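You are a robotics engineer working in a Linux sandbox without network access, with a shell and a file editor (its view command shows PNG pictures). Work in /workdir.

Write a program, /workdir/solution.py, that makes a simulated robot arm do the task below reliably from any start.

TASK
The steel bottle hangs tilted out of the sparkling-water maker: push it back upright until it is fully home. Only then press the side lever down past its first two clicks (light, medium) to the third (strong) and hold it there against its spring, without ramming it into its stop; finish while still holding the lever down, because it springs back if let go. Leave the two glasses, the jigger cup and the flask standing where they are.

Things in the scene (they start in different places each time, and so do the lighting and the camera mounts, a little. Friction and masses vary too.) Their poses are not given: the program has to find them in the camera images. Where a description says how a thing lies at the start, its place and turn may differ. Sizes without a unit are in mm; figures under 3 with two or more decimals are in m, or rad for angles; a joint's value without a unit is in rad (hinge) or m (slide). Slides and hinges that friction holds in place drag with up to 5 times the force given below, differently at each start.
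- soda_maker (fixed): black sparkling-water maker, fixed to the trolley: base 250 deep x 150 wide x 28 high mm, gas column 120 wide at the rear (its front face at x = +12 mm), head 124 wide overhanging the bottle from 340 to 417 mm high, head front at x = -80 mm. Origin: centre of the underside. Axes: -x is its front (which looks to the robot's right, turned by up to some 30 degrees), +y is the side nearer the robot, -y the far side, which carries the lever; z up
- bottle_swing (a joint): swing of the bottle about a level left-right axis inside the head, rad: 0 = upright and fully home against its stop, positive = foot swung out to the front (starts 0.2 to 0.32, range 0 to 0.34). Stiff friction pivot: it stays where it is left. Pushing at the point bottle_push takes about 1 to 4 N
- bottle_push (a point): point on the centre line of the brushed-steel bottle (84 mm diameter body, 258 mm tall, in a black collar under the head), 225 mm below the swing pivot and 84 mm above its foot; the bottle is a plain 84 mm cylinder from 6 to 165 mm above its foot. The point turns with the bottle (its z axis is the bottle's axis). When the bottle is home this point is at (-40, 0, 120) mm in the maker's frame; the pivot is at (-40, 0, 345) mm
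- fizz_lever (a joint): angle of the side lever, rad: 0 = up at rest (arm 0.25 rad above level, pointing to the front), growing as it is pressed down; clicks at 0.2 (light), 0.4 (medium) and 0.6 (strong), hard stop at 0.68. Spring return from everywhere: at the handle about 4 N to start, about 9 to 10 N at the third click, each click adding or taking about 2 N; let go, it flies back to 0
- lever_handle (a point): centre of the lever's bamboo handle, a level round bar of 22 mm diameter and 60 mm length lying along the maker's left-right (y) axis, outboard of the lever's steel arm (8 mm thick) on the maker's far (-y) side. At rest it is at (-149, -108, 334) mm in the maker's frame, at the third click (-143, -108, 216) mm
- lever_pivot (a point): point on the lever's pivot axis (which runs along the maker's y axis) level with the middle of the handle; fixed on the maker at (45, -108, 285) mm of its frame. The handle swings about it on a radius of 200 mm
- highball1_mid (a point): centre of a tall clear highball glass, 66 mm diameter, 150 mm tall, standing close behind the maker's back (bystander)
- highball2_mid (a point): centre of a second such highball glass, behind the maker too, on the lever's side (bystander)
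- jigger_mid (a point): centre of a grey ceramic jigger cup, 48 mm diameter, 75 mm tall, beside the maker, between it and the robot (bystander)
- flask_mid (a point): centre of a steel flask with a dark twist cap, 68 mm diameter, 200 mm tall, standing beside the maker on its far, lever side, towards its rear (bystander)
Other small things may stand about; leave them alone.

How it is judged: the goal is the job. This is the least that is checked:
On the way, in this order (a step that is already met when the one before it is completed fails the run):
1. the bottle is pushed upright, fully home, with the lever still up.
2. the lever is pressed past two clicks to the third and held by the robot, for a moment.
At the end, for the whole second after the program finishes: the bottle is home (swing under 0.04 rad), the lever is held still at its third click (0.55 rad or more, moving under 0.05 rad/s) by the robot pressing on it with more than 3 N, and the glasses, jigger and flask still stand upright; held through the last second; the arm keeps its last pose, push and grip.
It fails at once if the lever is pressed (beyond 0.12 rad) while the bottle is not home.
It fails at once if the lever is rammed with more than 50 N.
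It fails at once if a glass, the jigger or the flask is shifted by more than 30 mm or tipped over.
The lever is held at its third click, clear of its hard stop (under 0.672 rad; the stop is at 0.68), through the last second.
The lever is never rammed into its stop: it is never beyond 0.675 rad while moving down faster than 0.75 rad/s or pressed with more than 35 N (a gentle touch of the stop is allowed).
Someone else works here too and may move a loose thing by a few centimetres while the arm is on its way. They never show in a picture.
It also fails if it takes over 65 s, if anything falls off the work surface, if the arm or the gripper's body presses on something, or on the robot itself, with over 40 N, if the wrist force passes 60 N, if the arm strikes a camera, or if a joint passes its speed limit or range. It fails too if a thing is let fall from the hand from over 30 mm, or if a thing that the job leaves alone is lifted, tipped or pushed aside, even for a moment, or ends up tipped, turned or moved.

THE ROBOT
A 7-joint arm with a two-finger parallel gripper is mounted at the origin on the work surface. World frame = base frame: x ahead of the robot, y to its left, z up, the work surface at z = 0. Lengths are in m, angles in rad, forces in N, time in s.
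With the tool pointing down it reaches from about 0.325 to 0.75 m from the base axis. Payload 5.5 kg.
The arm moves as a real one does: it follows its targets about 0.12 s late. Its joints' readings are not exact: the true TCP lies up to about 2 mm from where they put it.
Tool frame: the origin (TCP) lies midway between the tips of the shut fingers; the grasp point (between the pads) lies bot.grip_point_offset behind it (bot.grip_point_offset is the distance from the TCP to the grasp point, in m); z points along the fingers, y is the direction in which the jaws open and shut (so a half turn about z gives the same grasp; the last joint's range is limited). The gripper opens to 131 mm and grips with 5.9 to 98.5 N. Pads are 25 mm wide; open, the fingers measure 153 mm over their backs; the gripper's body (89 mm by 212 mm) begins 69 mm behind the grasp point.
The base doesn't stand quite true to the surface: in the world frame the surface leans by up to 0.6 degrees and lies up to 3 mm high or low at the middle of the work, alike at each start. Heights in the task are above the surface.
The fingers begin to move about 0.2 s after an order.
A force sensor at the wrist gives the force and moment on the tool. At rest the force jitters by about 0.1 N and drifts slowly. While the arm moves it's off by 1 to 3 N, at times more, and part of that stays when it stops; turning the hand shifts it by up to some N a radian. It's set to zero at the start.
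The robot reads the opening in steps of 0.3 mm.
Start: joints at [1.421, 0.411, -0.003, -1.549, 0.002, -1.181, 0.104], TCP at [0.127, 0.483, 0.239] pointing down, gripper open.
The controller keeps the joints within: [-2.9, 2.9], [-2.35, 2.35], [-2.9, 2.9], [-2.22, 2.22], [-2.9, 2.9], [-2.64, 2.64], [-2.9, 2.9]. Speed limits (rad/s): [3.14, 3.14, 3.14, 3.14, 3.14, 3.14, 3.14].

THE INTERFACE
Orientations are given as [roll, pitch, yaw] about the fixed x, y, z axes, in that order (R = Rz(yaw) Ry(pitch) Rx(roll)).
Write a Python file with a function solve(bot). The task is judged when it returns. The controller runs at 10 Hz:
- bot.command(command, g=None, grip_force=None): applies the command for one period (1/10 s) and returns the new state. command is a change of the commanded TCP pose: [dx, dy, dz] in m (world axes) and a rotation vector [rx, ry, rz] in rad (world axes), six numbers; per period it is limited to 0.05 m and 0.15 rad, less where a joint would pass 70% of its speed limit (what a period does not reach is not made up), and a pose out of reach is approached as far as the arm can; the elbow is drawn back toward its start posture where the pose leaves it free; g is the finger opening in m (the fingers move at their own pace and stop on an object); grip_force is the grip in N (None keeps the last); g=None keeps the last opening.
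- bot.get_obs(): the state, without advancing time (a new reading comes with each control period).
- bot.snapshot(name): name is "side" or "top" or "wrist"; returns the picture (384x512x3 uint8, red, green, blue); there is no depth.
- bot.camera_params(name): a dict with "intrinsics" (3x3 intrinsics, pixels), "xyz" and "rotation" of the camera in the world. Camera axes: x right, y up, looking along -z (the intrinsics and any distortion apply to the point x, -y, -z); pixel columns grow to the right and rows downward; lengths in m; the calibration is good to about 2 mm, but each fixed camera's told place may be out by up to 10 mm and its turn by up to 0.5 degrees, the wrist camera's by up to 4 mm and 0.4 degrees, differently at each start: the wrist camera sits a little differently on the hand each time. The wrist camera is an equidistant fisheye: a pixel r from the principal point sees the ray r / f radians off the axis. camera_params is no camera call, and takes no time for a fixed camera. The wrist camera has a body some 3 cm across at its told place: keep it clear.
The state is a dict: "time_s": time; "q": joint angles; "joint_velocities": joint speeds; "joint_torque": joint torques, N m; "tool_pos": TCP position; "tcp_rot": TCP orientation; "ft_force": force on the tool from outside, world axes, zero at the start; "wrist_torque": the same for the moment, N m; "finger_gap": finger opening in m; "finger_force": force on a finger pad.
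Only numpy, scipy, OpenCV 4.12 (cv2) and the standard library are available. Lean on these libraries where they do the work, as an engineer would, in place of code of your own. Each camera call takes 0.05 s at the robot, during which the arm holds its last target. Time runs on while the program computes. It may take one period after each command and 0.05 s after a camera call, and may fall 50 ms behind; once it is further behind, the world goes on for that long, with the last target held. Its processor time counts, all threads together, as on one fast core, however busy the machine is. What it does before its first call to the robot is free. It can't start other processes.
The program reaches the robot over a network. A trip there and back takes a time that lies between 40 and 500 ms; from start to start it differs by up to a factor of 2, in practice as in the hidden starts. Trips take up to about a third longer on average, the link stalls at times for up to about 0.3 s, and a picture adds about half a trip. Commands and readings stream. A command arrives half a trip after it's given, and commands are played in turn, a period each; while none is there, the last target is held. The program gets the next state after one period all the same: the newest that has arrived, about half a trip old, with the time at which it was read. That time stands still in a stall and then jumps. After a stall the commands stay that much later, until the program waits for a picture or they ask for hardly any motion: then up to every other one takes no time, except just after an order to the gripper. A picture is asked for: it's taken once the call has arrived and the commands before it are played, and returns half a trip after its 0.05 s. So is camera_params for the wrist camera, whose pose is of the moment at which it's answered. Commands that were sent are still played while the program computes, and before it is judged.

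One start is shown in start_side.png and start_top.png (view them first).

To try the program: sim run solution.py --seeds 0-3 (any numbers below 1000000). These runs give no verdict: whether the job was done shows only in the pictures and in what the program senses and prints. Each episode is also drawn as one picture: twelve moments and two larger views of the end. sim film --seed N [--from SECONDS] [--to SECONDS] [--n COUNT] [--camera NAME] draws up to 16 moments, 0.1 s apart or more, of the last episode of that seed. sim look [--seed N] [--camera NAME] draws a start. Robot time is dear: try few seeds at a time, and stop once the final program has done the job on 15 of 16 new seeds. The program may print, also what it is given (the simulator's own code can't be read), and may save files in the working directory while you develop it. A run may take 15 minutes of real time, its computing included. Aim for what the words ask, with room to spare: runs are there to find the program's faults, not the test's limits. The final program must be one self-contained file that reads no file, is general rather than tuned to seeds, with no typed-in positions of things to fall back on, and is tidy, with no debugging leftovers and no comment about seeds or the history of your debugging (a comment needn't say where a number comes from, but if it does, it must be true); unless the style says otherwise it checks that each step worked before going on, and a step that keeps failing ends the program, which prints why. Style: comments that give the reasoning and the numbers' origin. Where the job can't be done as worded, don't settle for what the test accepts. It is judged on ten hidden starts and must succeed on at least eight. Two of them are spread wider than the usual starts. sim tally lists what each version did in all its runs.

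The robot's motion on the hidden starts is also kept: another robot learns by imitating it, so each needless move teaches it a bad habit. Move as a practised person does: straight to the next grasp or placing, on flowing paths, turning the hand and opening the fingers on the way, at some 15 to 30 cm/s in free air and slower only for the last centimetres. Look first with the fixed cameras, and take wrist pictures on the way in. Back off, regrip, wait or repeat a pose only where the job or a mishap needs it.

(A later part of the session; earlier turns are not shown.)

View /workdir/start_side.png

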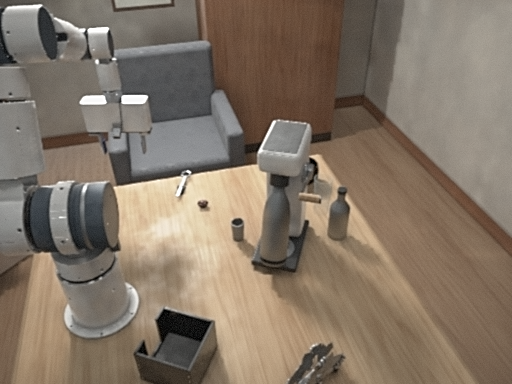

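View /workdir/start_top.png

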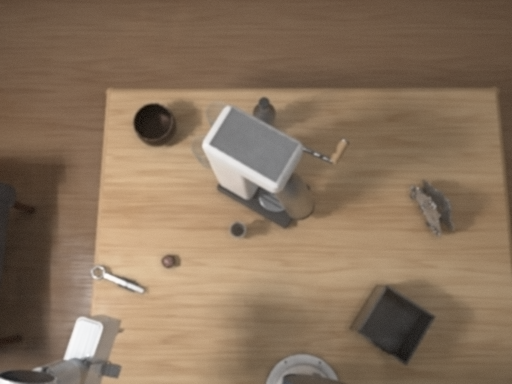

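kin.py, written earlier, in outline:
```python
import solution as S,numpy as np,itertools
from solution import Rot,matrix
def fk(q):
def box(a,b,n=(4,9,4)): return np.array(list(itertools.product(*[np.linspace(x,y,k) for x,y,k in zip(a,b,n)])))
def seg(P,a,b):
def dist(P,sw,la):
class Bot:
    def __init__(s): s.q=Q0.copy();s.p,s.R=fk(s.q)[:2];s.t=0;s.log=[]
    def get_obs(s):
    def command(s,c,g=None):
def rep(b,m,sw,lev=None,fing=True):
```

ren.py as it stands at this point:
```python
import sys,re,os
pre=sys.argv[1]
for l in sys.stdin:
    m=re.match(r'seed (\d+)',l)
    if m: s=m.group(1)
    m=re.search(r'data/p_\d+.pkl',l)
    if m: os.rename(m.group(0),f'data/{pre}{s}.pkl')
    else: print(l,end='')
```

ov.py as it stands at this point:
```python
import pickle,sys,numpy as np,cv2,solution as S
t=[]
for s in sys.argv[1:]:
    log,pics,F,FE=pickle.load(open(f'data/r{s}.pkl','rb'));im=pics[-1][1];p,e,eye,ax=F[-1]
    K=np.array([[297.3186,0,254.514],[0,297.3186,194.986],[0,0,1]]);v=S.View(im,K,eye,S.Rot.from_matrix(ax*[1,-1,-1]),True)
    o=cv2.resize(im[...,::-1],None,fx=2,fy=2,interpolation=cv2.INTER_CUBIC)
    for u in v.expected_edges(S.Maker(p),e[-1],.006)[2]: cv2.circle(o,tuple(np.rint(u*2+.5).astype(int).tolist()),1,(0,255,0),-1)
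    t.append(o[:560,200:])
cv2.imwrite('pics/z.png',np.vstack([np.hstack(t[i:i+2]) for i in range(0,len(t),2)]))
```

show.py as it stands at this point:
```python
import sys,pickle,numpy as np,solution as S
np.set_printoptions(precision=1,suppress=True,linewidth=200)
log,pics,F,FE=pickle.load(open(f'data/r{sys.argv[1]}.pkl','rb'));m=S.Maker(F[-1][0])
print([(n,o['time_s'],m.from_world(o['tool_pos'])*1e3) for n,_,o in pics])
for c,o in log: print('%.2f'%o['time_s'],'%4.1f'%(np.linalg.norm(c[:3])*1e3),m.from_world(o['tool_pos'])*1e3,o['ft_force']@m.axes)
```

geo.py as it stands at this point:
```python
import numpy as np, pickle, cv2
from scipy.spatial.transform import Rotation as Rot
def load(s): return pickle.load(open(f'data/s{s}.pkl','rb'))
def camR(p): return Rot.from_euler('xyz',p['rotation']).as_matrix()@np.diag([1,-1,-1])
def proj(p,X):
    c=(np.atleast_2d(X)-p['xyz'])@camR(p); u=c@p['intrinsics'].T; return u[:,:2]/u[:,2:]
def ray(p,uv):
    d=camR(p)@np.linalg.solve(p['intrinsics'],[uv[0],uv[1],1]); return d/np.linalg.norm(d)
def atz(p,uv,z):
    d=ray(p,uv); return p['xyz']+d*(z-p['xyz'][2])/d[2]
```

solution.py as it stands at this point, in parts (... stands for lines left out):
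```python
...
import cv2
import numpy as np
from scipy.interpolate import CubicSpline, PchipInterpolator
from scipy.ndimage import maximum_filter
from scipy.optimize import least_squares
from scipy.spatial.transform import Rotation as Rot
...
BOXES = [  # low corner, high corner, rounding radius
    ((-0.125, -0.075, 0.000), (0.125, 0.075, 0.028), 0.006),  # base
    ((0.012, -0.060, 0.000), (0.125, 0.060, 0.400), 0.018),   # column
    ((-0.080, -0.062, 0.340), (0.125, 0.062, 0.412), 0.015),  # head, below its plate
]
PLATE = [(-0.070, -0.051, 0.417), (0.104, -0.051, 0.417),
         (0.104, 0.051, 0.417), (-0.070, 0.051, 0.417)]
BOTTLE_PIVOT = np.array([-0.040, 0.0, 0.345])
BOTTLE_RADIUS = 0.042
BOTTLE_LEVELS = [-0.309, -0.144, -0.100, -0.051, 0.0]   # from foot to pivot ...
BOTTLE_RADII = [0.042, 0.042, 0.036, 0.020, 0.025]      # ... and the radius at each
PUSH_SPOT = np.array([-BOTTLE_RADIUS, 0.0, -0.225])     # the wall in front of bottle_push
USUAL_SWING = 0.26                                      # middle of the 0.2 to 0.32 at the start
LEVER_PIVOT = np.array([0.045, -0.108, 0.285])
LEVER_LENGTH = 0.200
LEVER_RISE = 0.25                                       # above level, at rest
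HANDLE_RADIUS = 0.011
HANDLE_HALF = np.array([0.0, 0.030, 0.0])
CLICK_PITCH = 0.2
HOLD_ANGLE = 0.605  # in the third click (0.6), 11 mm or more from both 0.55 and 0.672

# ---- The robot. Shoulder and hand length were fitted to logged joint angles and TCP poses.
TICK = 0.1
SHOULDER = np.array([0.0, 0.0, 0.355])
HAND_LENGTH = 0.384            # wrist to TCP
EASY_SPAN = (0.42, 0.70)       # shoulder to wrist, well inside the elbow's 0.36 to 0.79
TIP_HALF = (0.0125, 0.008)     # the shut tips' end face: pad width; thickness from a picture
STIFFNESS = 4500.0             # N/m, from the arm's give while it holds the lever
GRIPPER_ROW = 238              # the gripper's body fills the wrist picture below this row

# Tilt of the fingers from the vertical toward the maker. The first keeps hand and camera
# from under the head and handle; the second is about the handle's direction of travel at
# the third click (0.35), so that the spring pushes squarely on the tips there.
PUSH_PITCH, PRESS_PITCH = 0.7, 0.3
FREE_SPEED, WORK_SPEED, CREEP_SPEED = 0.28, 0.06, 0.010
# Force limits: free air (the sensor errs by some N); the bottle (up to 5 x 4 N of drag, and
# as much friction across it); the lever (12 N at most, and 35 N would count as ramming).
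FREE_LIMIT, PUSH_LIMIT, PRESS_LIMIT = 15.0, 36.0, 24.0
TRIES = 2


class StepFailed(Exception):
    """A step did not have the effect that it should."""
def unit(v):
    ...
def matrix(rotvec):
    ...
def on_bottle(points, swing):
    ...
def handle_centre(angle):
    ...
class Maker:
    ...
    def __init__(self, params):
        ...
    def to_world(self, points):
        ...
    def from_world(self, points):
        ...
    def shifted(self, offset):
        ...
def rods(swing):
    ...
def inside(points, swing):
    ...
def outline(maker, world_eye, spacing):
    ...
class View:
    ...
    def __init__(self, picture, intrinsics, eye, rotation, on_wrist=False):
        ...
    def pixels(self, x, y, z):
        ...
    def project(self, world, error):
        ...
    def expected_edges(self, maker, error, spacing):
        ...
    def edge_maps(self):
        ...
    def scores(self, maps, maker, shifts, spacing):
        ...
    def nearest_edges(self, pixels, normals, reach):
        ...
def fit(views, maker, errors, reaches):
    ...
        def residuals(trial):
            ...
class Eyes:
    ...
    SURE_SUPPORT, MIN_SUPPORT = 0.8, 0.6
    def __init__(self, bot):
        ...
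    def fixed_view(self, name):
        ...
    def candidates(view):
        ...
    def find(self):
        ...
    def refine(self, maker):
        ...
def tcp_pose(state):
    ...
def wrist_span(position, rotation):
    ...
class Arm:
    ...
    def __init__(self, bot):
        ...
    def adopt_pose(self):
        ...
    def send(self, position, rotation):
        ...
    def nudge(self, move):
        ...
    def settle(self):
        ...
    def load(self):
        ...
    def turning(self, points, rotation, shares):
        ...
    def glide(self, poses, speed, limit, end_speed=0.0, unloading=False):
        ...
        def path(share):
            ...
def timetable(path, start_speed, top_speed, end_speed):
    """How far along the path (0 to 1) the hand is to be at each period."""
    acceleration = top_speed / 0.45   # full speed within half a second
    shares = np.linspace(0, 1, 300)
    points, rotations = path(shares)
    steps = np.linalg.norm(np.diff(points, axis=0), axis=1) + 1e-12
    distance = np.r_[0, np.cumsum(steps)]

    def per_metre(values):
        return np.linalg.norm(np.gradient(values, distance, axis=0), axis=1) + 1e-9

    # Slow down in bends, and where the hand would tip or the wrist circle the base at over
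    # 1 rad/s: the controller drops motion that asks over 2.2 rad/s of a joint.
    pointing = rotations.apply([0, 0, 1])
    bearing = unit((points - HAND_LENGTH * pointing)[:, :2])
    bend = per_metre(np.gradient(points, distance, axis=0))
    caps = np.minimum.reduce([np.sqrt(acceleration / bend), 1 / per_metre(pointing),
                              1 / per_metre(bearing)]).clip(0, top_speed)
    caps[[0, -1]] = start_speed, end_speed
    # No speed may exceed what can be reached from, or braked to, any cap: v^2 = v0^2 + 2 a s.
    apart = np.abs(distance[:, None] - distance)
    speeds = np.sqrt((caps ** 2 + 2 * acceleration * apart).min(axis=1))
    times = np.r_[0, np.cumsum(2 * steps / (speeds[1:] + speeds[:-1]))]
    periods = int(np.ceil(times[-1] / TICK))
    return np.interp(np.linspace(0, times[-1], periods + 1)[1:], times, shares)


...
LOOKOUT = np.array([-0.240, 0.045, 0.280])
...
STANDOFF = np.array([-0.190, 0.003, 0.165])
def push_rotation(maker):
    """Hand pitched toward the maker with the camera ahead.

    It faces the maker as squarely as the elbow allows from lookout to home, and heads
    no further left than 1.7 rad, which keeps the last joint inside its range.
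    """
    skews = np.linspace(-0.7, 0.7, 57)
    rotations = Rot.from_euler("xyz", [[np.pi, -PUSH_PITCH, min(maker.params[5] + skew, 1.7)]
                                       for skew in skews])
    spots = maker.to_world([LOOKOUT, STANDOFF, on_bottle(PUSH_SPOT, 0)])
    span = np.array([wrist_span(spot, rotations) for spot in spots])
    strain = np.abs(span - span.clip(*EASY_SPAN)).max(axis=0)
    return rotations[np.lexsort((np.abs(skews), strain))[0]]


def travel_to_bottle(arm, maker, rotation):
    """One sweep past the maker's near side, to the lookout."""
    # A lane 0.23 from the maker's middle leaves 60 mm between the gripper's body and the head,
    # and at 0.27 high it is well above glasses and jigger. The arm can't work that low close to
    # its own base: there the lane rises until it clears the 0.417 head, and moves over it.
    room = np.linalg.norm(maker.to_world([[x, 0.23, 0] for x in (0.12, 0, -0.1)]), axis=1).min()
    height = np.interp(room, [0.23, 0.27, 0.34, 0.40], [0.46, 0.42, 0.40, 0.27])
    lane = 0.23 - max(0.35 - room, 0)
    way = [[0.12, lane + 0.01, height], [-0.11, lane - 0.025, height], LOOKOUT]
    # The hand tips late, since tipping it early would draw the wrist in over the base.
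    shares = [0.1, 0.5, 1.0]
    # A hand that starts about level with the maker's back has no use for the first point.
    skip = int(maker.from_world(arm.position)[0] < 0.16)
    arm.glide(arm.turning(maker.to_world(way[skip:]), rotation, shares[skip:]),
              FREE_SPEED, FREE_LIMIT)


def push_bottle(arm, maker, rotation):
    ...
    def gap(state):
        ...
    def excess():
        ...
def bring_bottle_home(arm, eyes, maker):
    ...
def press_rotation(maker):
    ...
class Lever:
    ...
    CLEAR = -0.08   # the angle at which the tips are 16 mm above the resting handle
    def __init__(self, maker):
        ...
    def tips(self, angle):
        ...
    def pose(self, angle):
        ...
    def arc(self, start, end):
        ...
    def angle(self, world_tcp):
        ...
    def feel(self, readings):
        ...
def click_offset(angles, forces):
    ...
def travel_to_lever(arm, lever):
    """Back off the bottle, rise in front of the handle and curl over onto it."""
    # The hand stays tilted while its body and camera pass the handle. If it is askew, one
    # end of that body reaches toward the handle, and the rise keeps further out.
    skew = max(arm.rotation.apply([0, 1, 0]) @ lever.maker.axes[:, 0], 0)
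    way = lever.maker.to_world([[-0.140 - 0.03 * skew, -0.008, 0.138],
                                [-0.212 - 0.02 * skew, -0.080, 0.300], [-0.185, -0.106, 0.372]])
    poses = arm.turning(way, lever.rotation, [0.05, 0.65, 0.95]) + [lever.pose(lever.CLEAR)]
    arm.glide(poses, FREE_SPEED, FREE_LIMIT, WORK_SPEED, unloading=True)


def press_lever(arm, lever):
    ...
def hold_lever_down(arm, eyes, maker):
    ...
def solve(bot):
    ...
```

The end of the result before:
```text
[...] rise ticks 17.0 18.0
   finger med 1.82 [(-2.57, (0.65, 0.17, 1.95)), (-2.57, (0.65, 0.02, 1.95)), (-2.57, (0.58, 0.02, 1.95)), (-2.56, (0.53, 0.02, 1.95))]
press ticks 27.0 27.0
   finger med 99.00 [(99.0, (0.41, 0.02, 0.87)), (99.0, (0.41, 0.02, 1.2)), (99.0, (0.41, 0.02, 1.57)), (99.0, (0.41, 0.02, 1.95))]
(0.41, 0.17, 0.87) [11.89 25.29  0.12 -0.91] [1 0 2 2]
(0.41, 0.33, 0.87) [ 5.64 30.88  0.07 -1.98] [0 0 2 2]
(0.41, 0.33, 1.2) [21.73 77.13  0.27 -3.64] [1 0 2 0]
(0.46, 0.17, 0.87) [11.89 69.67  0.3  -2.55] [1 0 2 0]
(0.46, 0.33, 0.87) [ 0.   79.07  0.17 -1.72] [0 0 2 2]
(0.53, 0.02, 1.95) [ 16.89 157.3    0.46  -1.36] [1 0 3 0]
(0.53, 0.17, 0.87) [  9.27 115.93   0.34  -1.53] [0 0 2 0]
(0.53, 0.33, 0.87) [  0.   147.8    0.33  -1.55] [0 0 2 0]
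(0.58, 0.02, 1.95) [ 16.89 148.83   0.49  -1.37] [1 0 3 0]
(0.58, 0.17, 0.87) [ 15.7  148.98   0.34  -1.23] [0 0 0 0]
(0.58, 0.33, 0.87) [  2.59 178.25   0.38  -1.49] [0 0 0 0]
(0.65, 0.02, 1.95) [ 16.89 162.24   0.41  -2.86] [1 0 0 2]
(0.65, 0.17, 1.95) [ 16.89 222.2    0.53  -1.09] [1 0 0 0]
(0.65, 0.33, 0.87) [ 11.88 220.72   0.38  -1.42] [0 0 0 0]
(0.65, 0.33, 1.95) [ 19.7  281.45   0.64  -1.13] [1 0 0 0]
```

```bash
cd /workdir; cat > dbg.py <<'E'
from kin import *
for a in [(.53,.33,.87),(.525,.235,.98),(.45,.29,1.5)]:
    m=S.Maker([a[0],a[1],0,0,0,a[2],.32]);b=Bot();arm=S.Arm(b);r=S.push_rotation(m);S.travel_to_bottle(arm,m,r);print(a,r.as_euler('xyz'))
    arm.glide([(m.to_world(S.STANDOFF),r)],.28,9)
    for q,v,w in b.log[::2]:
        p,R,_,L=fk(q);T=lambda X:m.from_world(p+np.array(X)@R.T);B=T(BODY)[::3];d=[dist(x[None],.32,0) for x in B]
        print(m.from_world(p)*100,'r %.2f body %.0f'%(np.hypot(*p[:2]),min(d)*1e3),B[np.argmin(d)],'cam %.0f'%(1e3*dist(T([[.068,0,-.181]]),.32,0)-20))
E
python3 dbg.py
```

```text
(0.53, 0.33, 0.87) [ 3.14 -0.7   1.57]
[-14.14  40.44  23.91] r 0.50 body 234 [-0.14  0.29  0.36] cam 351
[-13.37  38.16  24.31] r 0.50 body 208 [-0.13  0.26  0.37] cam 326
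[-11.94  33.63  25.08] r 0.50 body 157 [-0.12  0.21  0.37] cam 275
[-10.74  28.3   25.93] r 0.49 body 99 [-0.11  0.15  0.37] cam 215
[-10.57  22.84  26.71] r 0.49 body 47 [-0.1   0.11  0.38] cam 156
[-11.91  18.04  27.26] r 0.48 body 13 [-0.08  0.07  0.39] cam 110
[-14.32  14.12  27.58] r 0.45 body 9 [-0.09  0.07  0.37] cam 96
[-17.22  10.78  27.77] r 0.43 body 40 [-0.12  0.03  0.37] cam 114
[-20.38   7.72  27.89] r 0.41 body 52 [-0.18 -0.02  0.34] cam 151
[-23.08   5.3   27.97] r 0.39 body 55 [-0.2  -0.04  0.36] cam 172
[-24.    4.5  28. ] r 0.38 body 58 [-0.21 -0.05  0.36] cam 175
[-23.33   3.94  26.46] r 0.39 body 45 [-0.19 -0.04  0.35] cam 159
[-21.77   2.63  22.87] r 0.41 body 24 [-0.17 -0.05  0.32] cam 123
[-20.     1.14  18.81] r 0.43 body 17 [-0.17 -0.1   0.31] cam 85
[-19.11   0.39  16.76] r 0.44 body 28 [-0.18 -0.1   0.31] cam 70
(0.525, 0.235, 0.98) [ 3.14 -0.7   1.41]
[-1.59 46.62 23.92] r 0.50 body 289 [-0.02  0.35  0.36] cam 406
[-2.19 44.28 24.39] r 0.49 body 265 [-0.03  0.33  0.37] cam 382
[-3.41 39.67 25.3 ] r 0.46 body 216 [-0.05  0.28  0.37] cam 333
[-4.96 34.41 26.27] r 0.44 body 160 [-0.07  0.22  0.38] cam 278
[-6.78 29.22 27.12] r 0.42 body 107 [-0.1   0.17  0.38] cam 224
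[-8.82 24.53 27.75] r 0.40 body 67 [-0.1   0.13  0.39] cam 176
[-10.9   20.66  28.11] r 0.39 body 38 [-0.09  0.1   0.41] cam 139
[-13.07  17.33  28.29] r 0.38 body 20 [-0.1   0.07  0.41] cam 117
[-15.35  14.3   28.33] r 0.37 body 35 [-0.11  0.06  0.37] cam 113
[-17.82  11.31  28.29] r 0.36 body 64 [-0.14  0.03  0.37] cam 127
[-20.67   8.1   28.18] r 0.36 body 70 [-0.2  -0.01  0.36] cam 160
[-23.16   5.4   28.05] r 0.36 body 70 [-0.21 -0.04  0.37] cam 186
[-24.    4.5  28. ] r 0.36 body 73 [-0.22 -0.04  0.37] cam 188
[-23.33   3.93  26.45] r 0.37 body 60 [-0.21 -0.05  0.35] cam 172
[-21.76   2.62  22.86] r 0.39 body 41 [-0.2  -0.06  0.32] cam 136
[-20.     1.14  18.8 ] r 0.41 body 43 [-0.2  -0.1   0.31] cam 100
[-19.11   0.39  16.76] r 0.42 body 48 [-0.19 -0.11  0.29] cam 84
(0.45, 0.29, 1.5) [ 3.14 -0.7   1.5 ]
[17.05 33.4  24.09] r 0.50 body 170 [0.15 0.23 0.37] cam 263
[17.08 31.83 25.88] r 0.50 body 154 [0.15 0.21 0.38] cam 250
[17.06 28.71 29.42] r 0.51 body 124 [0.15 0.18 0.42] cam 228
[16.65 25.12 33.53] r 0.52 body 100 [0.14 0.15 0.46] cam 211
[15.35 21.67 37.56] r 0.52 body 79 [0.13 0.13 0.46] cam 204
[12.53 18.98 40.87] r 0.51 body 85 [0.13 0.1  0.49] cam 203
[ 8.02 17.52 42.86] r 0.47 body 96 [0.01 0.09 0.5 ] cam 209
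[ 2.65 16.87 43.61] r 0.43 body 97 [-0.04  0.09  0.51] cam 216
[-2.8  16.47 43.37] r 0.39 body 92 [-0.1   0.08  0.5 ] cam 214
[-7.42 15.96 42.48] r 0.37 body 92 [-0.11  0.07  0.5 ] cam 206
[-11.15  15.16  41.16] r 0.35 body 92 [-0.11  0.06  0.5 ] cam 194
[-14.45  13.84  39.31] r 0.34 body 94 [-0.14  0.05  0.48] cam 183
[-17.69  11.69  36.57] r 0.34 body 107 [-0.18  0.07  0.46] cam 177
[-20.66   8.76  33.03] r 0.36 body 120 [-0.22 -0.    0.42] cam 181
[-22.83   6.06  29.84] r 0.38 body 107 [-0.24 -0.03  0.39] cam 197
[-23.87   4.68  28.21] r 0.39 body 107 [-0.26 -0.04  0.37] cam 205
[-23.78   4.31  27.48] r 0.39 body 103 [-0.25 -0.05  0.37] cam 199
[-22.66   3.37  24.92] r 0.41 body 86 [-0.24 -0.06  0.34] cam 173
[-20.78   1.8   20.6 ] r 0.43 body 74 [-0.22 -0.07  0.3 ] cam 133
[-19.45   0.67  17.52] r 0.44 body 82 [-0.21 -0.08  0.27] cam 109
[-19.    0.3  16.5] r 0.45 body 85 [-0.22 -0.07  0.27] cam 101
```

```bash
cd /workdir; python3 - <<'E'
s=open('solution.py').read()
def R(a,b):
    global s
    assert s.count(a)==1,a
    s=s.replace(a,b)
R('''    way = [[0.12, lane + 0.01, height], [-0.11, lane - 0.025, height], LOOKOUT]''','''    corner = [-0.14 - 0.09 * skew(maker, rotation), lane - 0.025, min(height, 0.43)]
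    way = [[0.12, lane + 0.01, height], corner, LOOKOUT]''')
R('''def travel_to_bottle(''','''def skew(maker, rotation):
    """Sine of the hand's turn to the left of the maker's axis.

    Such a turn swings one end of the gripper's body toward head and handle, so paths keep
    further out with it.
    """
    return max(rotation.apply([0, 1, 0]) @ maker.axes[:, 0], 0)


def travel_to_bottle(''')
R('''    # The hand stays tilted while its body and camera pass the handle. If it is askew, one
    # end of that body reaches toward the handle, and the rise keeps further out.
    skew = max(arm.rotation.apply([0, 1, 0]) @ lever.maker.axes[:, 0], 0)
    way = lever.maker.to_world([[-0.140 - 0.03 * skew, -0.008, 0.138],
                                [-0.212 - 0.02 * skew, -0.080, 0.300], [-0.185, -0.106, 0.372]])
''','''    out = 0.025 * skew(lever.maker, arm.rotation)
    way = lever.maker.to_world([[-0.140 - out, -0.008, 0.138], [-0.212 - out, -0.080, 0.300],
                                [-0.185, -0.106, 0.372]])
    # The hand stays tilted while its body and camera pass the handle.
''')
R('''    skews = np.linspace(-0.7, 0.7, 57)
    rotations = Rot.from_euler("xyz", [[np.pi, -PUSH_PITCH, min(maker.params[5] + skew, 1.7)]
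                                       for skew in skews])''','''    turns = np.linspace(-0.6, 0.6, 49)
    rotations = Rot.from_euler("xyz", [[np.pi, -PUSH_PITCH, min(maker.params[5] + turn, 1.7)]
                                       for turn in turns])''')
R("np.abs(skews)","np.abs(turns)")
R("(0.42, 0.70) ","(0.41, 0.70) ")
R("[0.1, 0.5, 1.0]","[0.1, 0.6, 1.0]")
open('solution.py','w').write(s)
E
OMP_NUM_THREADS=1 python3 kin.py | grep '^(\|ticks\|finger'
cat solution.py wrap.txt stop.txt > logged.py; sim run logged.py --seeds 0,2,8,13 | python3 ren.py r; python3 ov.py 0 2 8 13
```

View /workdir/pics/z.png

```text
transit ticks 21.0 42.0
   finger med 35.84 [(33.45, (0.41, 0.17, 0.87)), (33.45, (0.46, 0.17, 0.87)), (33.45, (0.53, 0.33, 0.87)), (33.45, (0.46, 0.33, 0.87))]
push ticks 22.0 23.0
   finger med 99.00 [(99.0, (0.41, 0.02, 0.87)), (99.0, (0.41, 0.02, 1.2)), (99.0, (0.41, 0.02, 1.57)), (99.0, (0.41, 0.02, 1.95))]
rise ticks 17.0 18.0
   finger med 1.99 [(-1.68, (0.65, 0.33, 1.95)), (-1.68, (0.65, 0.17, 1.95)), (-1.68, (0.65, 0.02, 1.95)), (-1.68, (0.58, 0.02, 1.95))]
press ticks 27.0 27.0
   finger med 99.00 [(99.0, (0.41, 0.02, 0.87)), (99.0, (0.41, 0.02, 1.2)), (99.0, (0.41, 0.02, 1.57)), (99.0, (0.41, 0.02, 1.95))]
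(0.41, 0.17, 0.87) [17.88 -0.25  0.05 -0.93] [0 0 2 2]
(0.41, 0.33, 0.87) [17.84 20.11 -0.29 -1.79] [0 0 1 2]
(0.41, 0.33, 1.57) [ 26.68 125.07   0.3   -2.52] [1 0 1 0]
(0.46, 0.17, 0.87) [17.84 34.1   0.17 -0.89] [0 0 2 0]
(0.46, 0.33, 0.87) [17.85 63.7  -0.18 -1.59] [0 0 1 0]
(0.46, 0.33, 1.2) [23.76 80.45  0.18 -4.79] [1 0 0 0]
(0.46, 0.33, 1.57) [ 26.68 142.3    0.43  -2.15] [1 0 1 0]
(0.53, 0.02, 1.95) [ 19.7  157.99   0.46  -1.43] [1 0 3 0]
(0.53, 0.17, 1.2) [ 26.68 133.48   0.37  -2.93] [1 0 1 0]
(0.53, 0.33, 0.87) [ 17.86 128.21   0.22  -1.51] [0 0 0 0]
(0.58, 0.02, 0.87) [ 26.68 125.4    0.19  -2.63] [1 0 1 0]
(0.58, 0.02, 1.95) [ 19.7  150.2    0.49  -1.43] [1 0 3 0]
(0.65, 0.02, 1.95) [ 19.7  164.93   0.42  -4.87] [1 0 0 0]
(0.65, 0.17, 1.95) [ 19.7  220.14   0.54  -1.19] [1 0 0 0]
(0.65, 0.33, 1.95) [ 19.7  274.93   0.62  -1.2 ] [1 0 0 0]
seed 0: ran (16.21 s, 0.5 s of it while the program computed)
  peaks (forces smoothed over 0.04 s; joint_speed as a share of its limit): {'wrist_N': 35.42, 'joint_speed': 0.52}
  printed:
    fit [0.5896, 0.1478, -0.0, 0.0038, 0.0052, 1.0437, 0.2098] 0.91
    fit [0.5846, 0.1482, -0.001, 0.005, 0.0077, 1.0484, 0.216] 0.9
    Bottle home: its stop was felt -1.0 mm from where it was expected.
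    click offset -0.0104
    click offset -0.0062
    Lever held at the third click: 0.608 rad, 9.0 N.
    beyond hold 0.037:12.5 0.041:12.9 0.045:12.7 0.049:13.2 0.053:12.7 0.057:12.6 0.061:12.7 0.065:12.6 0.069:12.4 0.073:14.6 0.074:18.7 0.075:23.0
seed 2: ran (17.58 s, 0.53 s of it while the program computed)
  peaks (forces smoothed over 0.04 s; joint_speed as a share of its limit): {'wrist_N': 35.21, 'joint_speed': 0.41}
  printed:
    fit [0.6027, 0.07, 0.0007, 0.0018, 0.0001, 1.4092, 0.2419] 0.91
    fit [0.594, 0.0656, -0.0017, 0.0032, 0.0021, 1.4045, 0.2465] 0.91
    Bottle home: its stop was felt -0.3 mm from where it was expected.
    click offset 0.0078
    click offset 0.0093
    Lever held at the third click: 0.604 rad, 8.6 N.
    beyond hold 0.042:12.7 0.046:12.7 0.050:12.5 0.054:12.9 0.058:13.0 0.062:13.0 0.066:12.9 0.070:12.9 0.074:12.8 0.077:14.8 0.079:17.9 0.081:21.5
seed 8: ran (18.44 s, 0.51 s of it while the program computed)
  peaks (forces smoothed over 0.04 s; joint_speed as a share of its limit): {'wrist_N': 37.81, 'joint_speed': 0.47}
  printed:
    fit [0.4646, 0.1217, 0.0004, 0.0019, 0.0045, 1.1987, 0.2945] 0.89
    fit [0.4586, 0.127, -0.0, 0.0039, 0.0065, 1.1986, 0.3034] 0.89
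    Bottle home: its stop was felt +2.3 mm from where it was expected.
    click offset -0.0071
    click offset -0.0041
    Lever held at the third click: 0.608 rad, 9.2 N.
    beyond hold 0.035:12.1 0.038:12.1 0.042:12.2 0.047:12.0 0.051:12.5 0.055:12.3 0.059:11.9 0.063:12.2 0.067:11.8 0.071:12.0 0.074:16.6 0.076:21.9
seed 13: ran (16.98 s, 0.48 s of it while the program computed)
  peaks (forces smoothed over 0.04 s; joint_speed as a share of its limit): {'wrist_N': 37.3, 'joint_speed': 0.45}
  printed:
    fit [0.4716, 0.2176, 0.0002, 0.001, 0.0049, 1.7474, 0.2243] 0.84
    fit [0.4675, 0.2162, -0.0006, 0.0028, 0.0074, 1.742, 0.2317] 0.83
    Bottle home: its stop was felt -2.1 mm from where it was expected.
    click offset -0.0010
    click offset 0.0001
    Lever held at the third click: 0.606 rad, 9.0 N.
    beyond hold 0.034:12.3 0.037:12.4 0.042:12.2 0.046:12.2 0.050:12.2 0.054:12.5 0.058:12.4 0.062:12.5 0.066:12.5 0.070:12.3 0.073:15.3 0.075:19.0
seed 0 drawn, picture: /workdir/pics/film_25_0.png
seed 2 drawn, picture: /workdir/pics/film_25_2.png
seed 8 drawn, picture: /workdir/pics/film_25_8.png
seed 13 drawn, picture: /workdir/pics/film_25_13.png
4 run
```

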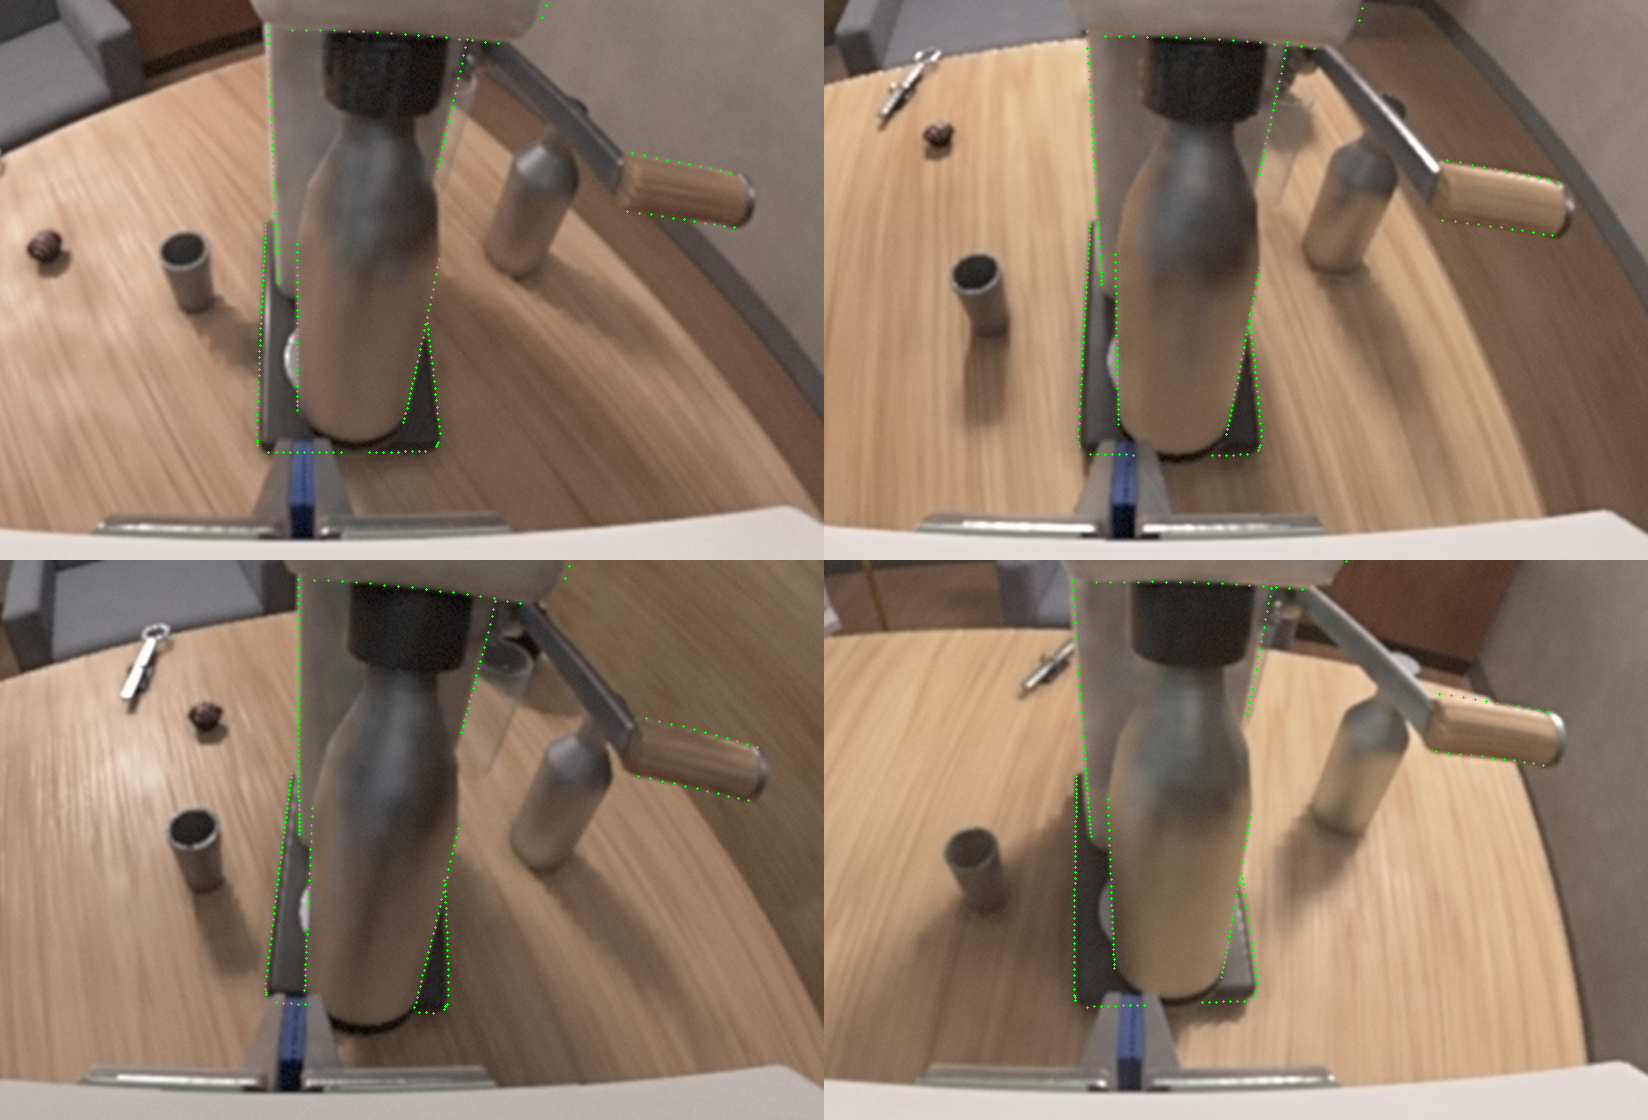

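```bash
cd /workdir; sed -i 's/np.linspace(-0.6, 0.6, 49)/np.linspace(-0.7, 0.7, 57)/' solution.py; cat > dbg.py <<'E'
from kin import *
for a in [(.53,.17,1.2),(.46,.33,1.2),(.65,.02,1.95)]:
    m=S.Maker([a[0],a[1],0,0,0,a[2],.32]);b=Bot();arm=S.Arm(b);r=S.push_rotation(m);S.travel_to_bottle(arm,m,r);print(a,r.as_euler('xyz'))
    arm.glide([(m.to_world(S.STANDOFF),r)],.28,9);k=np.argmax([l[1] for l in b.log])
    for q,v,w in b.log[k-6:k+5]:
        p,R,J,L=fk(q);print(p,q,'%.2f'%v,'rw %.2f'%np.hypot(*(p-.384*R[:,2])[:2]),np.linalg.svd(J)[1][-1].round(3))
E
python3 dbg.py; python3 show.py 13 | head -95
```

```text
(0.53, 0.17, 1.2) [ 3.14 -0.7   1.2 ]
[0.27 0.19 0.41] [ 1.19 -0.19 -0.45 -1.7   0.06 -1.35 -0.54] 0.62 rw 0.24 0.122
[0.28 0.17 0.42] [ 1.17 -0.19 -0.5  -1.69  0.08 -1.35 -0.61] 0.67 rw 0.24 0.113
[0.29 0.15 0.42] [ 1.15 -0.19 -0.56 -1.68  0.11 -1.34 -0.68] 0.75 rw 0.24 0.103
[0.3  0.14 0.41] [ 1.13 -0.17 -0.63 -1.67  0.15 -1.34 -0.77] 0.88 rw 0.25 0.089
[0.3  0.12 0.41] [ 1.12 -0.14 -0.72 -1.65  0.21 -1.33 -0.88] 1.11 rw 0.26 0.072
[0.31 0.1  0.4 ] [ 1.09 -0.06 -0.85 -1.62  0.31 -1.33 -1.05] 1.66 rw 0.27 0.048
[0.33 0.08 0.4 ] [ 0.94  0.09 -0.97 -1.59  0.52 -1.37 -1.34] 2.93 rw 0.28 0.053
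[0.34 0.06 0.38] [ 0.65  0.15 -0.88 -1.59  0.61 -1.41 -1.55] 2.91 rw 0.29 0.088
[0.35 0.04 0.37] [ 0.42  0.21 -0.81 -1.6   0.68 -1.44 -1.72] 2.28 rw 0.31 0.118
[0.36 0.03 0.35] [ 0.23  0.26 -0.74 -1.61  0.74 -1.46 -1.86] 1.89 rw 0.33 0.145
[0.37 0.01 0.33] [ 0.07  0.32 -0.68 -1.62  0.78 -1.48 -1.97] 1.61 rw 0.35 0.171
(0.46, 0.33, 1.2) [ 3.14 -0.7   1.58]
[0.2  0.26 0.31] [ 1.38 -0.22 -0.43 -2.04  0.15 -0.97 -0.58] 0.76 rw 0.22 0.105
[0.2  0.25 0.31] [ 1.37 -0.22 -0.49 -2.04  0.17 -0.97 -0.66] 0.82 rw 0.22 0.096
[0.21 0.23 0.31] [ 1.37 -0.22 -0.55 -2.02  0.21 -0.97 -0.75] 0.92 rw 0.22 0.085
[0.22 0.22 0.31] [ 1.38 -0.2  -0.64 -2.01  0.25 -0.98 -0.86] 1.09 rw 0.22 0.071
[0.23 0.21 0.31] [ 1.41 -0.15 -0.76 -1.98  0.33 -0.99 -1.  ] 1.41 rw 0.23 0.051
[0.24 0.2  0.3 ] [ 1.44  0.04 -1.03 -1.9   0.58 -1.05 -1.34] 3.34 rw 0.24 0.02
[0.26 0.18 0.3 ] [ 0.96  0.07 -0.79 -1.9   0.65 -1.16 -1.6 ] 4.79 rw 0.25 0.072
[0.28 0.17 0.3 ] [ 0.73  0.18 -0.78 -1.86  0.76 -1.27 -1.85] 2.52 rw 0.27 0.103
[0.29 0.15 0.29] [ 0.5   0.27 -0.71 -1.83  0.81 -1.35 -2.03] 2.28 rw 0.30 0.137
[0.31 0.14 0.29] [ 0.35  0.32 -0.65 -1.8   0.83 -1.4  -2.14] 1.53 rw 0.32 0.163
[0.32 0.13 0.28] [ 0.25  0.35 -0.6  -1.78  0.84 -1.43 -2.19] 1.00 rw 0.34 0.182
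(0.65, 0.02, 1.95) [ 3.14 -0.7   1.25]
[ 0.57 -0.21  0.28] [-0.61  0.72  0.07 -0.93  0.45 -1.62 -1.83] 1.04 rw 0.64 0.15
[ 0.6  -0.21  0.28] [-0.65  0.78  0.15 -0.82  0.44 -1.67 -1.78] 1.11 rw 0.67 0.133
[ 0.62 -0.22  0.28] [-0.67  0.85  0.23 -0.7   0.42 -1.72 -1.73] 1.22 rw 0.70 0.112
[ 0.65 -0.22  0.28] [-0.68  0.92  0.32 -0.56  0.38 -1.77 -1.67] 1.38 rw 0.72 0.089
[ 0.67 -0.22  0.28] [-0.68  0.99  0.41 -0.43  0.33 -1.84 -1.61] 1.38 rw 0.74 0.064
[ 0.69 -0.22  0.28] [-0.68  1.05  0.52 -0.29  0.25 -1.91 -1.56] 1.38 rw 0.76 0.038
[ 0.69 -0.22  0.28] [-0.67  1.09  0.67 -0.17  0.12 -1.98 -1.52] 1.52 rw 0.76 0.017
[ 0.7  -0.22  0.28] [-0.7   1.07  0.78 -0.22  0.04 -1.97 -1.51] 1.12 rw 0.77 0.02
[ 0.7  -0.22  0.27] [-0.71  1.05  0.74 -0.29  0.08 -1.92 -1.52] 0.66 rw 0.77 0.029
[ 0.7  -0.21  0.26] [-0.72  1.04  0.7  -0.37  0.12 -1.85 -1.53] 0.82 rw 0.77 0.042
[ 0.7  -0.2   0.25] [-0.72  1.02  0.66 -0.46  0.15 -1.78 -1.56] 0.88 rw 0.76 0.056
[('top', 0.2667, array([322.8, 292.1, 235.6])), ('side', 0.4667, array([322.8, 292.2, 235.6])), ('wrist', 4.6333, array([-240.1,   38.2,  280.9]))]
0.92  3.0 [322.8 292.2 235.6] [ 0.  -0.1  0.2]
1.02  8.9 [322.8 292.2 235.7] [ 0.1 -0.2  0. ]
1.12 14.8 [322.6 291.9 237.3] [ 0.9 -0.1 -0.1]
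1.22 20.7 [318.9 288.7 242.2] [ 0.4  0.6 -1. ]
1.31 26.2 [312.1 281.2 250.8] [ 1.   0.7 -1.7]
1.42 27.3 [300.5 268.9 265.5] [ 1.9  0.3 -1.6]
1.52 27.3 [287.5 256.  282.4] [-0.  -0.2  0.8]
1.62 27.3 [272.8 242.2 300.8] [ 1.8 -1.2 -0.6]
1.71 27.3 [258.4 229.7 317.6] [-0.4 -0.9  1.3]
1.82 27.3 [240.5 215.8 336.8] [0.5 1.6 1.5]
1.92 27.3 [222.9 203.5 353.8] [-0.8  1.6  0.1]
2.01 27.3 [205.6 193.  368.8] [-1.9 -1.9 -0.9]
2.12 27.3 [183.7 181.7 385.4] [-0.4 -1.   0.2]
2.22 27.3 [162.  172.6 399.4] [-1.1 -0.   0.4]
2.32 27.3 [138.8 164.9 411.9] [ 0.2 -0.1 -0.1]
2.42 27.3 [114.5 158.7 422.6] [ 0.1  0.1 -0.2]
2.52 26.5 [ 89.5 153.9 431.9] [0.2 0.9 0.4]
2.62 24.1 [ 64.1 149.  441. ] [ 1.1 -1.5  0.5]
2.72 22.4 [ 37.6 146.5 446.6] [-1.4 -2.3 -1.1]
2.82 21.5 [ 12.7 144.6 450. ] [0.5 0.7 0.1]
2.92 21.3 [-10.2 143.  451.6] [-0.5  1.1  0.3]
3.01 21.8 [-30.3 142.1 451.6] [ 0.5  0.8 -0.4]
3.12 23.3 [-54.  142.  451.3] [0.3 3.5 2.2]
3.20 26.3 [-71.3 140.4 448.7] [-0.  -0.8  1.3]
3.32 27.3 [-96.6 136.5 443.2] [ 0.9  1.5 -0.8]
3.42 27.3 [-119.9  131.2  435.1] [-1.   2.5 -2.2]
3.52 27.3 [-143.8  123.9  422.9] [ 3.6  0.8 -1. ]
3.62 27.3 [-166.7  115.4  407.5] [0.2 0.  0.1]
3.73 27.3 [-185.3  103.2  387.8] [ 1.   1.6 -0.6]
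3.82 26.2 [-198.8   92.3  369.8] [0.6 1.1 1.7]
3.92 20.7 [-211.3   80.7  349.5] [-1.   1.5  0.5]
4.02 14.8 [-222.5   68.3  328.8] [-1.8  0.1 -1.1]
4.12  8.9 [-231.4   57.8  310.7] [-1.4 -1.4 -1.3]
4.21  3.0 [-237.1   50.4  298.3] [-0.1 -0.4 -2.1]
4.32  0.0 [-240.2   43.5  289.5] [-0.2 -0.7 -0.2]
4.42  0.0 [-241.    40.5  285. ] [-1.3 -0.1 -0.1]
4.88  2.9 [-239.6   38.7  281.4] [-0.2 -0.1 -0.1]
4.97  8.8 [-239.4   38.6  281.2] [-0.4  0.   0.3]
5.08 14.6 [-238.9   37.7  278.6] [-1.2  0.   0.7]
5.17 20.4 [-237.3   34.8  273. ] [-0.1 -1.2  1.3]
5.28 25.9 [-234.4   29.6  262.8] [ 1.1 -0.3  1.5]
5.37 27.1 [-231.4   24.4  246.5] [-3.   0.   0.5]
5.47 25.9 [-223.8   16.5  222.5] [ 1.6  0.3 -0.6]
5.58 20.4 [-213.3    9.8  198.6] [-0.6 -1.4  0.2]
5.67 14.6 [-200.9    5.8  176.3] [-1.1  0.9 -1.8]
5.78  8.7 [-187.4    3.3  159.8] [-0.  -1.6 -2.9]
5.88  5.7 [-176.3    1.9  148.8] [ 0.5  0.1 -0. ]
5.97  5.7 [-168.7    1.   142.1] [ 0.3 -0.8  1.2]
6.08  5.7 [-162.6    0.6  138.1] [-0.1 -0.5 -0. ]
6.17  5.7 [-156.7    0.8  134.4] [ 0.2 -0.9  0.1]
6.28  5.7 [-150.7    1.   131. ] [ 0.2 -1.5  0.6]
6.38  5.7 [-144.9    1.4  127.7] [-0.8 -0.6  0.2]
6.47  5.7 [-140.     1.4  125.1] [-2.3 -0.4  0.8]
6.58  5.7 [-135.2    1.4  123.3] [-4.3  0.3 -1.2]
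6.68  5.7 [-129.6    1.4  121.6] [-5.1  2.2 -3.3]
6.78  5.7 [-124.6    1.3  120.1] [-5.5  1.5 -3.9]
6.78  5.1 [-124.1    1.3  120. ] [-5.7  1.1 -3.7]
6.97  3.9 [-114.1    1.3  117.2] [-5.1  2.7 -5. ]
7.08  2.7 [-111.7    1.2  117. ] [-5.6  2.4 -2.1]
7.17  1.5 [-109.2    1.2  116.2] [-5.   3.5 -0. ]
7.28  1.0 [-104.7    1.3  115.2] [-4.5  3.  -2. ]
7.38  1.0 [-101.7    1.3  114.5] [-5.5  2.9 -1.4]
7.47  0.9 [-100.     1.3  114.1] [-5.2  3.3 -1.7]
7.58  1.0 [-98.3   1.3 113.8] [-5.9  3.9 -4.2]
7.67  0.9 [-96.8   1.2 113.7] [-5.9  3.7 -5.1]
7.78  0.9 [-95.2   1.  113.9] [-6.1  2.8 -4.7]
7.88  0.8 [-93.8   0.8 114. ] [-6.1  3.6 -5. ]
7.97  0.8 [-93.7   0.8 113.9] [-11.6   5.   -3.1]
8.08  3.9 [-93.6   0.8 113.8] [-15.6   5.9  -0.9]
8.18 10.0 [-93.5   0.8 113.8] [-17.5   6.3   0.2]
8.28 16.2 [-93.5   0.8 113.8] [-17.9   6.6  -0.8]
8.38 22.3 [-93.8   0.9 114.1] [-7.9  3.1 -7.5]
8.47 27.3 [-95.8   0.7 118.4] [ 1.7  0.5 -1.1]
8.57 27.8 [-110.4   -2.   124.7] [ 1.   0.2 -1.8]
8.68 27.8 [-130.5   -5.8  134. ] [-0.  -1.  -0.2]
8.77 27.8 [-150.   -11.   146.2] [-0.8 -0.  -0.1]
8.88 27.8 [-171.4  -19.9  165. ] [-2.1  1.  -0.4]
8.97 27.8 [-186.5  -30.   185.9] [-0.2  3.3 -1.1]
9.07 27.8 [-199.1  -39.6  206.8] [-2.6  0.5  0.5]
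9.17 27.8 [-207.1  -50.6  231. ] [-1.1  0.   0.3]
9.28 25.9 [-211.7  -62.4  258.3] [-0.6  0.6 -1.3]
9.38 19.8 [-213.3  -72.6  284.1] [-0.1  2.  -0.6]
9.47 13.9 [-212.9  -82.2  309.9] [-0.3 -1.4  0.2]
9.57 11.6 [-210.2  -90.9  334.2] [ 0.  -0.9  0.9]
9.68 16.0 [-203.   -98.3  355.2] [ 0.  -0.7  1.4]
9.78 15.2 [-194.8 -102.4  366.1] [ 0.4 -1.2  1.9]
9.88  9.0 [-184.9 -104.2  371.3] [-0.9  0.1  0.5]
9.97  5.7 [-170.6 -107.9  372.7] [-1.3 -1.   1.4]
10.07  5.7 [-151.5 -108.2  368.4] [2.  0.  0.5]
10.18  5.7 [-142.6 -107.6  364.6] [ 1.2 -0.9 -0.4]
10.28  5.7 [-143.5 -107.7  360. ] [0.3 0.2 0.6]
10.37  5.7 [-146.  -107.5  355.9] [-0.7  0.   0.7]
10.47  5.7 [-148.1 -107.8  351.7] [-0.2  0.1  0.7]
10.57  5.7 [-150.9 -107.9  345.5] [0.7 0.5 5.1]
```

```bash
cd /workdir; python3 - <<'E'
s=open('solution.py').read()
def R(a,b):
    global s
    assert s.count(a)==1,a
    s=s.replace(a,b)
R('''    height = np.interp(room, [0.23, 0.27, 0.34, 0.40], [0.46, 0.42, 0.40, 0.27])
    lane = 0.23 - max(0.35 - room, 0)
''','''    rooms = [0.15, 0.23, 0.28, 0.34, 0.36, 0.40]
    height = np.interp(room, rooms, [0.46, 0.46, 0.43, 0.41, 0.38, 0.27])
    lane = np.interp(room, rooms, [0.03, 0.10, 0.14, 0.16, 0.23, 0.23])
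''')
R("[0.1, 0.6, 1.0]","[0.1, 0.5, 1.0]")
R('''    # 1 rad/s: the controller drops motion that asks over 2.2 rad/s of a joint.
''','''    # 1 rad/s: the controller drops motion that asks over 2.2 rad/s of a joint. With the wrist
    # close to the base axis the upper arm stands upright, and the same circling asks more.
''')
R('''    bearing = unit((points - HAND_LENGTH * pointing)[:, :2])
''','''    wrist = (points - HAND_LENGTH * pointing)[:, :2]
    circling = np.interp(np.linalg.norm(wrist, axis=1), [0.26, 0.34], [0.55, 1.0])
''')
R("1 / per_metre(bearing)","circling / per_metre(unit(wrist))")
R("(0.41, 0.70) ","(0.41, 0.69) ")
R("STIFFNESS = 4500.0             # N/m, from the arm's give while it holds the lever","STIFFNESS = 4500.0             # N/m: the arm gives some 2 mm while it holds the lever")
R("the lever (12 N at most,","the lever (some 13 N at most,")
open('solution.py','w').write(s)
E
OMP_NUM_THREADS=1 python3 kin.py | grep '^(\|ticks\|finger'
cat > t3.py <<'E'
"""Failure branches against a toy contact model; vision against degraded pictures."""
from kin import *
from geo import load
m=S.Maker([.53,.15,0,0,0,1.4,.26])
class Toy(Bot):
    def __init__(s,stop,drag,lever): super().__init__();s.a=stop,drag,lever;s.l=S.Lever(m);s.h=[];s.far=-.14;s.peak=0
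    def get_obs(s):
        o=super().get_obs();p=m.from_world(o['tool_pos']);stop,drag,lev=s.a;f=np.zeros(3);d=np.zeros(3)
        if p[2]<.2 and abs(p[1])<.03:
            s.far=min(max(s.far,p[0]-drag/5000),-.0916+stop);d[0]=-max(p[0]-s.far,0);f=d*5000
        elif p[1]<-.09 and p[0]>-.165:
            a=s.l.angle(o['tool_pos'])
            if a>0: f=lev*(4+9*a+2*np.sin(a*10*np.pi))*s.l.normal;d=f/4500
        s.peak=max(s.peak,np.linalg.norm(f));o['ft_force']=m.axes@f;o['tool_pos']=o['tool_pos']+m.axes@d;s.h.append(o);return s.h[max(len(s.h)-4,0)]
class E:
    def refine(s,mm): return m
for name,a in dict(ok=(0,3,1),stiff=(0,20,1),early=(-.007,3,1),jam=(-.012,3,1),jam2=(-.03,3,1),nostop=(.1,3,1),nolever=(0,3,0),hard=(0,3,4)).items():
    print('--',name);b=Toy(*a);arm=S.Arm(b)
    try: S.hold_lever_down(arm,E(),S.bring_bottle_home(arm,E(),m))
    except S.StepFailed as e: print('Stopped',e)
    print('t %.1f peak %.0f'%(b.t,b.peak))
rng=np.random.default_rng(0);out=[]
for s in range(16):
    d=load(s);r=[]
    for k in range(4):
        e=S.Eyes.__new__(S.Eyes)
        def fv(n):
            p=d[n+'_p'];im=(d[n]*[1,.45,1.5,1][k]+rng.normal(0,3*(k>0),d[n].shape)).clip(0,255).astype(np.uint8)
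            return S.View(im,p['intrinsics'],p['xyz']+(k==3)*.01*S.unit(rng.normal(size=3)),Rot.from_euler('xyz',p['rotation']))
        e.fixed_view=fv
        try: r.append(e.find().to_world(S.handle_centre(0)))
        except S.StepFailed: r.append(np.full(3,np.nan))
    out.append(np.linalg.norm(np.array(r[1:])-r[0],axis=1)*1e3)
print(np.array(out).T.round(1))
E
OMP_NUM_THREADS=1 python3 t3.py
```

```text
transit ticks 22.0 47.0
   finger med 35.84 [(33.26, (0.53, 0.33, 0.87)), (33.26, (0.41, 0.17, 0.87)), (33.26, (0.46, 0.17, 0.87)), (33.26, (0.46, 0.33, 0.87))]
push ticks 22.0 23.0
   finger med 99.00 [(99.0, (0.41, 0.02, 0.87)), (99.0, (0.41, 0.02, 1.2)), (99.0, (0.41, 0.02, 1.57)), (99.0, (0.41, 0.02, 1.95))]
rise ticks 17.0 18.0
   finger med 2.01 [(-2.57, (0.65, 0.17, 1.95)), (-2.57, (0.65, 0.02, 1.95)), (-2.57, (0.58, 0.02, 1.95)), (-2.57, (0.53, 0.02, 1.95))]
press ticks 27.0 27.0
   finger med 99.00 [(99.0, (0.41, 0.02, 0.87)), (99.0, (0.41, 0.02, 1.2)), (99.0, (0.41, 0.02, 1.57)), (99.0, (0.41, 0.02, 1.95))]
(0.41, 0.17, 0.87) [11.89 18.83  0.12 -0.91] [1 0 2 2]
(0.41, 0.33, 0.87) [11.89 25.42 -0.09 -1.58] [1 0 2 2]
(0.46, 0.17, 0.87) [11.89 60.06  0.24 -0.96] [1 0 2 2]
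(0.46, 0.33, 0.87) [11.89 69.15  0.11 -1.7 ] [1 0 0 2]
(0.53, 0.02, 1.95) [ 16.89 178.24   0.43  -1.19] [1 0 3 0]
(0.53, 0.17, 0.87) [22.98 84.76  0.28 -2.27] [1 0 0 0]
(0.53, 0.33, 0.87) [ 11.89 133.47   0.26  -1.54] [1 0 0 2]
(0.58, 0.02, 1.95) [ 16.89 192.19   0.49  -1.09] [1 0 3 0]
(0.58, 0.17, 1.95) [ 19.7  161.88   0.53  -1.27] [1 0 0 0]
(0.65, 0.02, 1.95) [ 16.89 164.94   0.42  -2.86] [1 0 0 2]
(0.65, 0.17, 1.95) [ 16.89 220.55   0.54  -1.06] [1 0 0 0]
(0.65, 0.33, 1.95) [ 19.01 279.62   0.64  -1.04] [1 0 0 0]
-- ok
Bottle home: its stop was felt -0.0 mm from where it was expected.
Lever held at the third click: 0.605 rad, 10.0 N.
t 12.6 peak 23
-- stiff
Bottle home: its stop was felt -0.0 mm from where it was expected.
Lever held at the third click: 0.605 rad, 10.0 N.
t 12.9 peak 40
-- early
Bottle home: its stop was felt -7.0 mm from where it was expected.
Lever held at the third click: 0.606 rad, 10.0 N.
t 11.9 peak 23
-- jam
Pushing failed: the bottle stuck 12 mm short of home.
Pushing failed: the bottle stuck 12 mm short of home.
Stopped the bottle would not go home, so the lever was left alone
t 12.0 peak 31
-- jam2
Pushing failed: the hand met an unexpected force of 47 N.
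Pushing failed: the hand met an unexpected force of 47 N.
Stopped the bottle would not go home, so the lever was left alone
t 12.2 peak 103
-- nostop
Pushing failed: the bottle's stop was not felt.
Pushing failed: the bottle's stop was not felt.
Stopped the bottle would not go home, so the lever was left alone
t 16.9 peak 3
-- nolever
Bottle home: its stop was felt -0.0 mm from where it was expected.
Pressing failed: the fingertips are not on the handle.
Pressing failed: the fingertips are not on the handle.
Stopped the lever could not be held at its third click
t 21.0 peak 23
-- hard
Bottle home: its stop was felt -0.0 mm from where it was expected.
Pressing failed: the hand met an unexpected force of 26 N.
Pressing failed: the hand met an unexpected force of 25 N.
Stopped the lever could not be held at its third click
t 15.4 peak 26
[[1.3 0.9 0.2 0.3 0.4 9.  0.6 2.8 0.4 1.1 0.5 0.5 0.3 0.3 0.3 0.3]
 [4.  0.5 1.6 1.5 1.4 9.6 1.2 5.2 1.4 1.3 1.7 5.7 2.4 1.3 1.8 1.3]
 [9.4 8.8 5.9 2.7 9.  6.5 7.6 4.  5.5 1.9 2.2 4.6 3.  2.3 9.8 6.5]]
```

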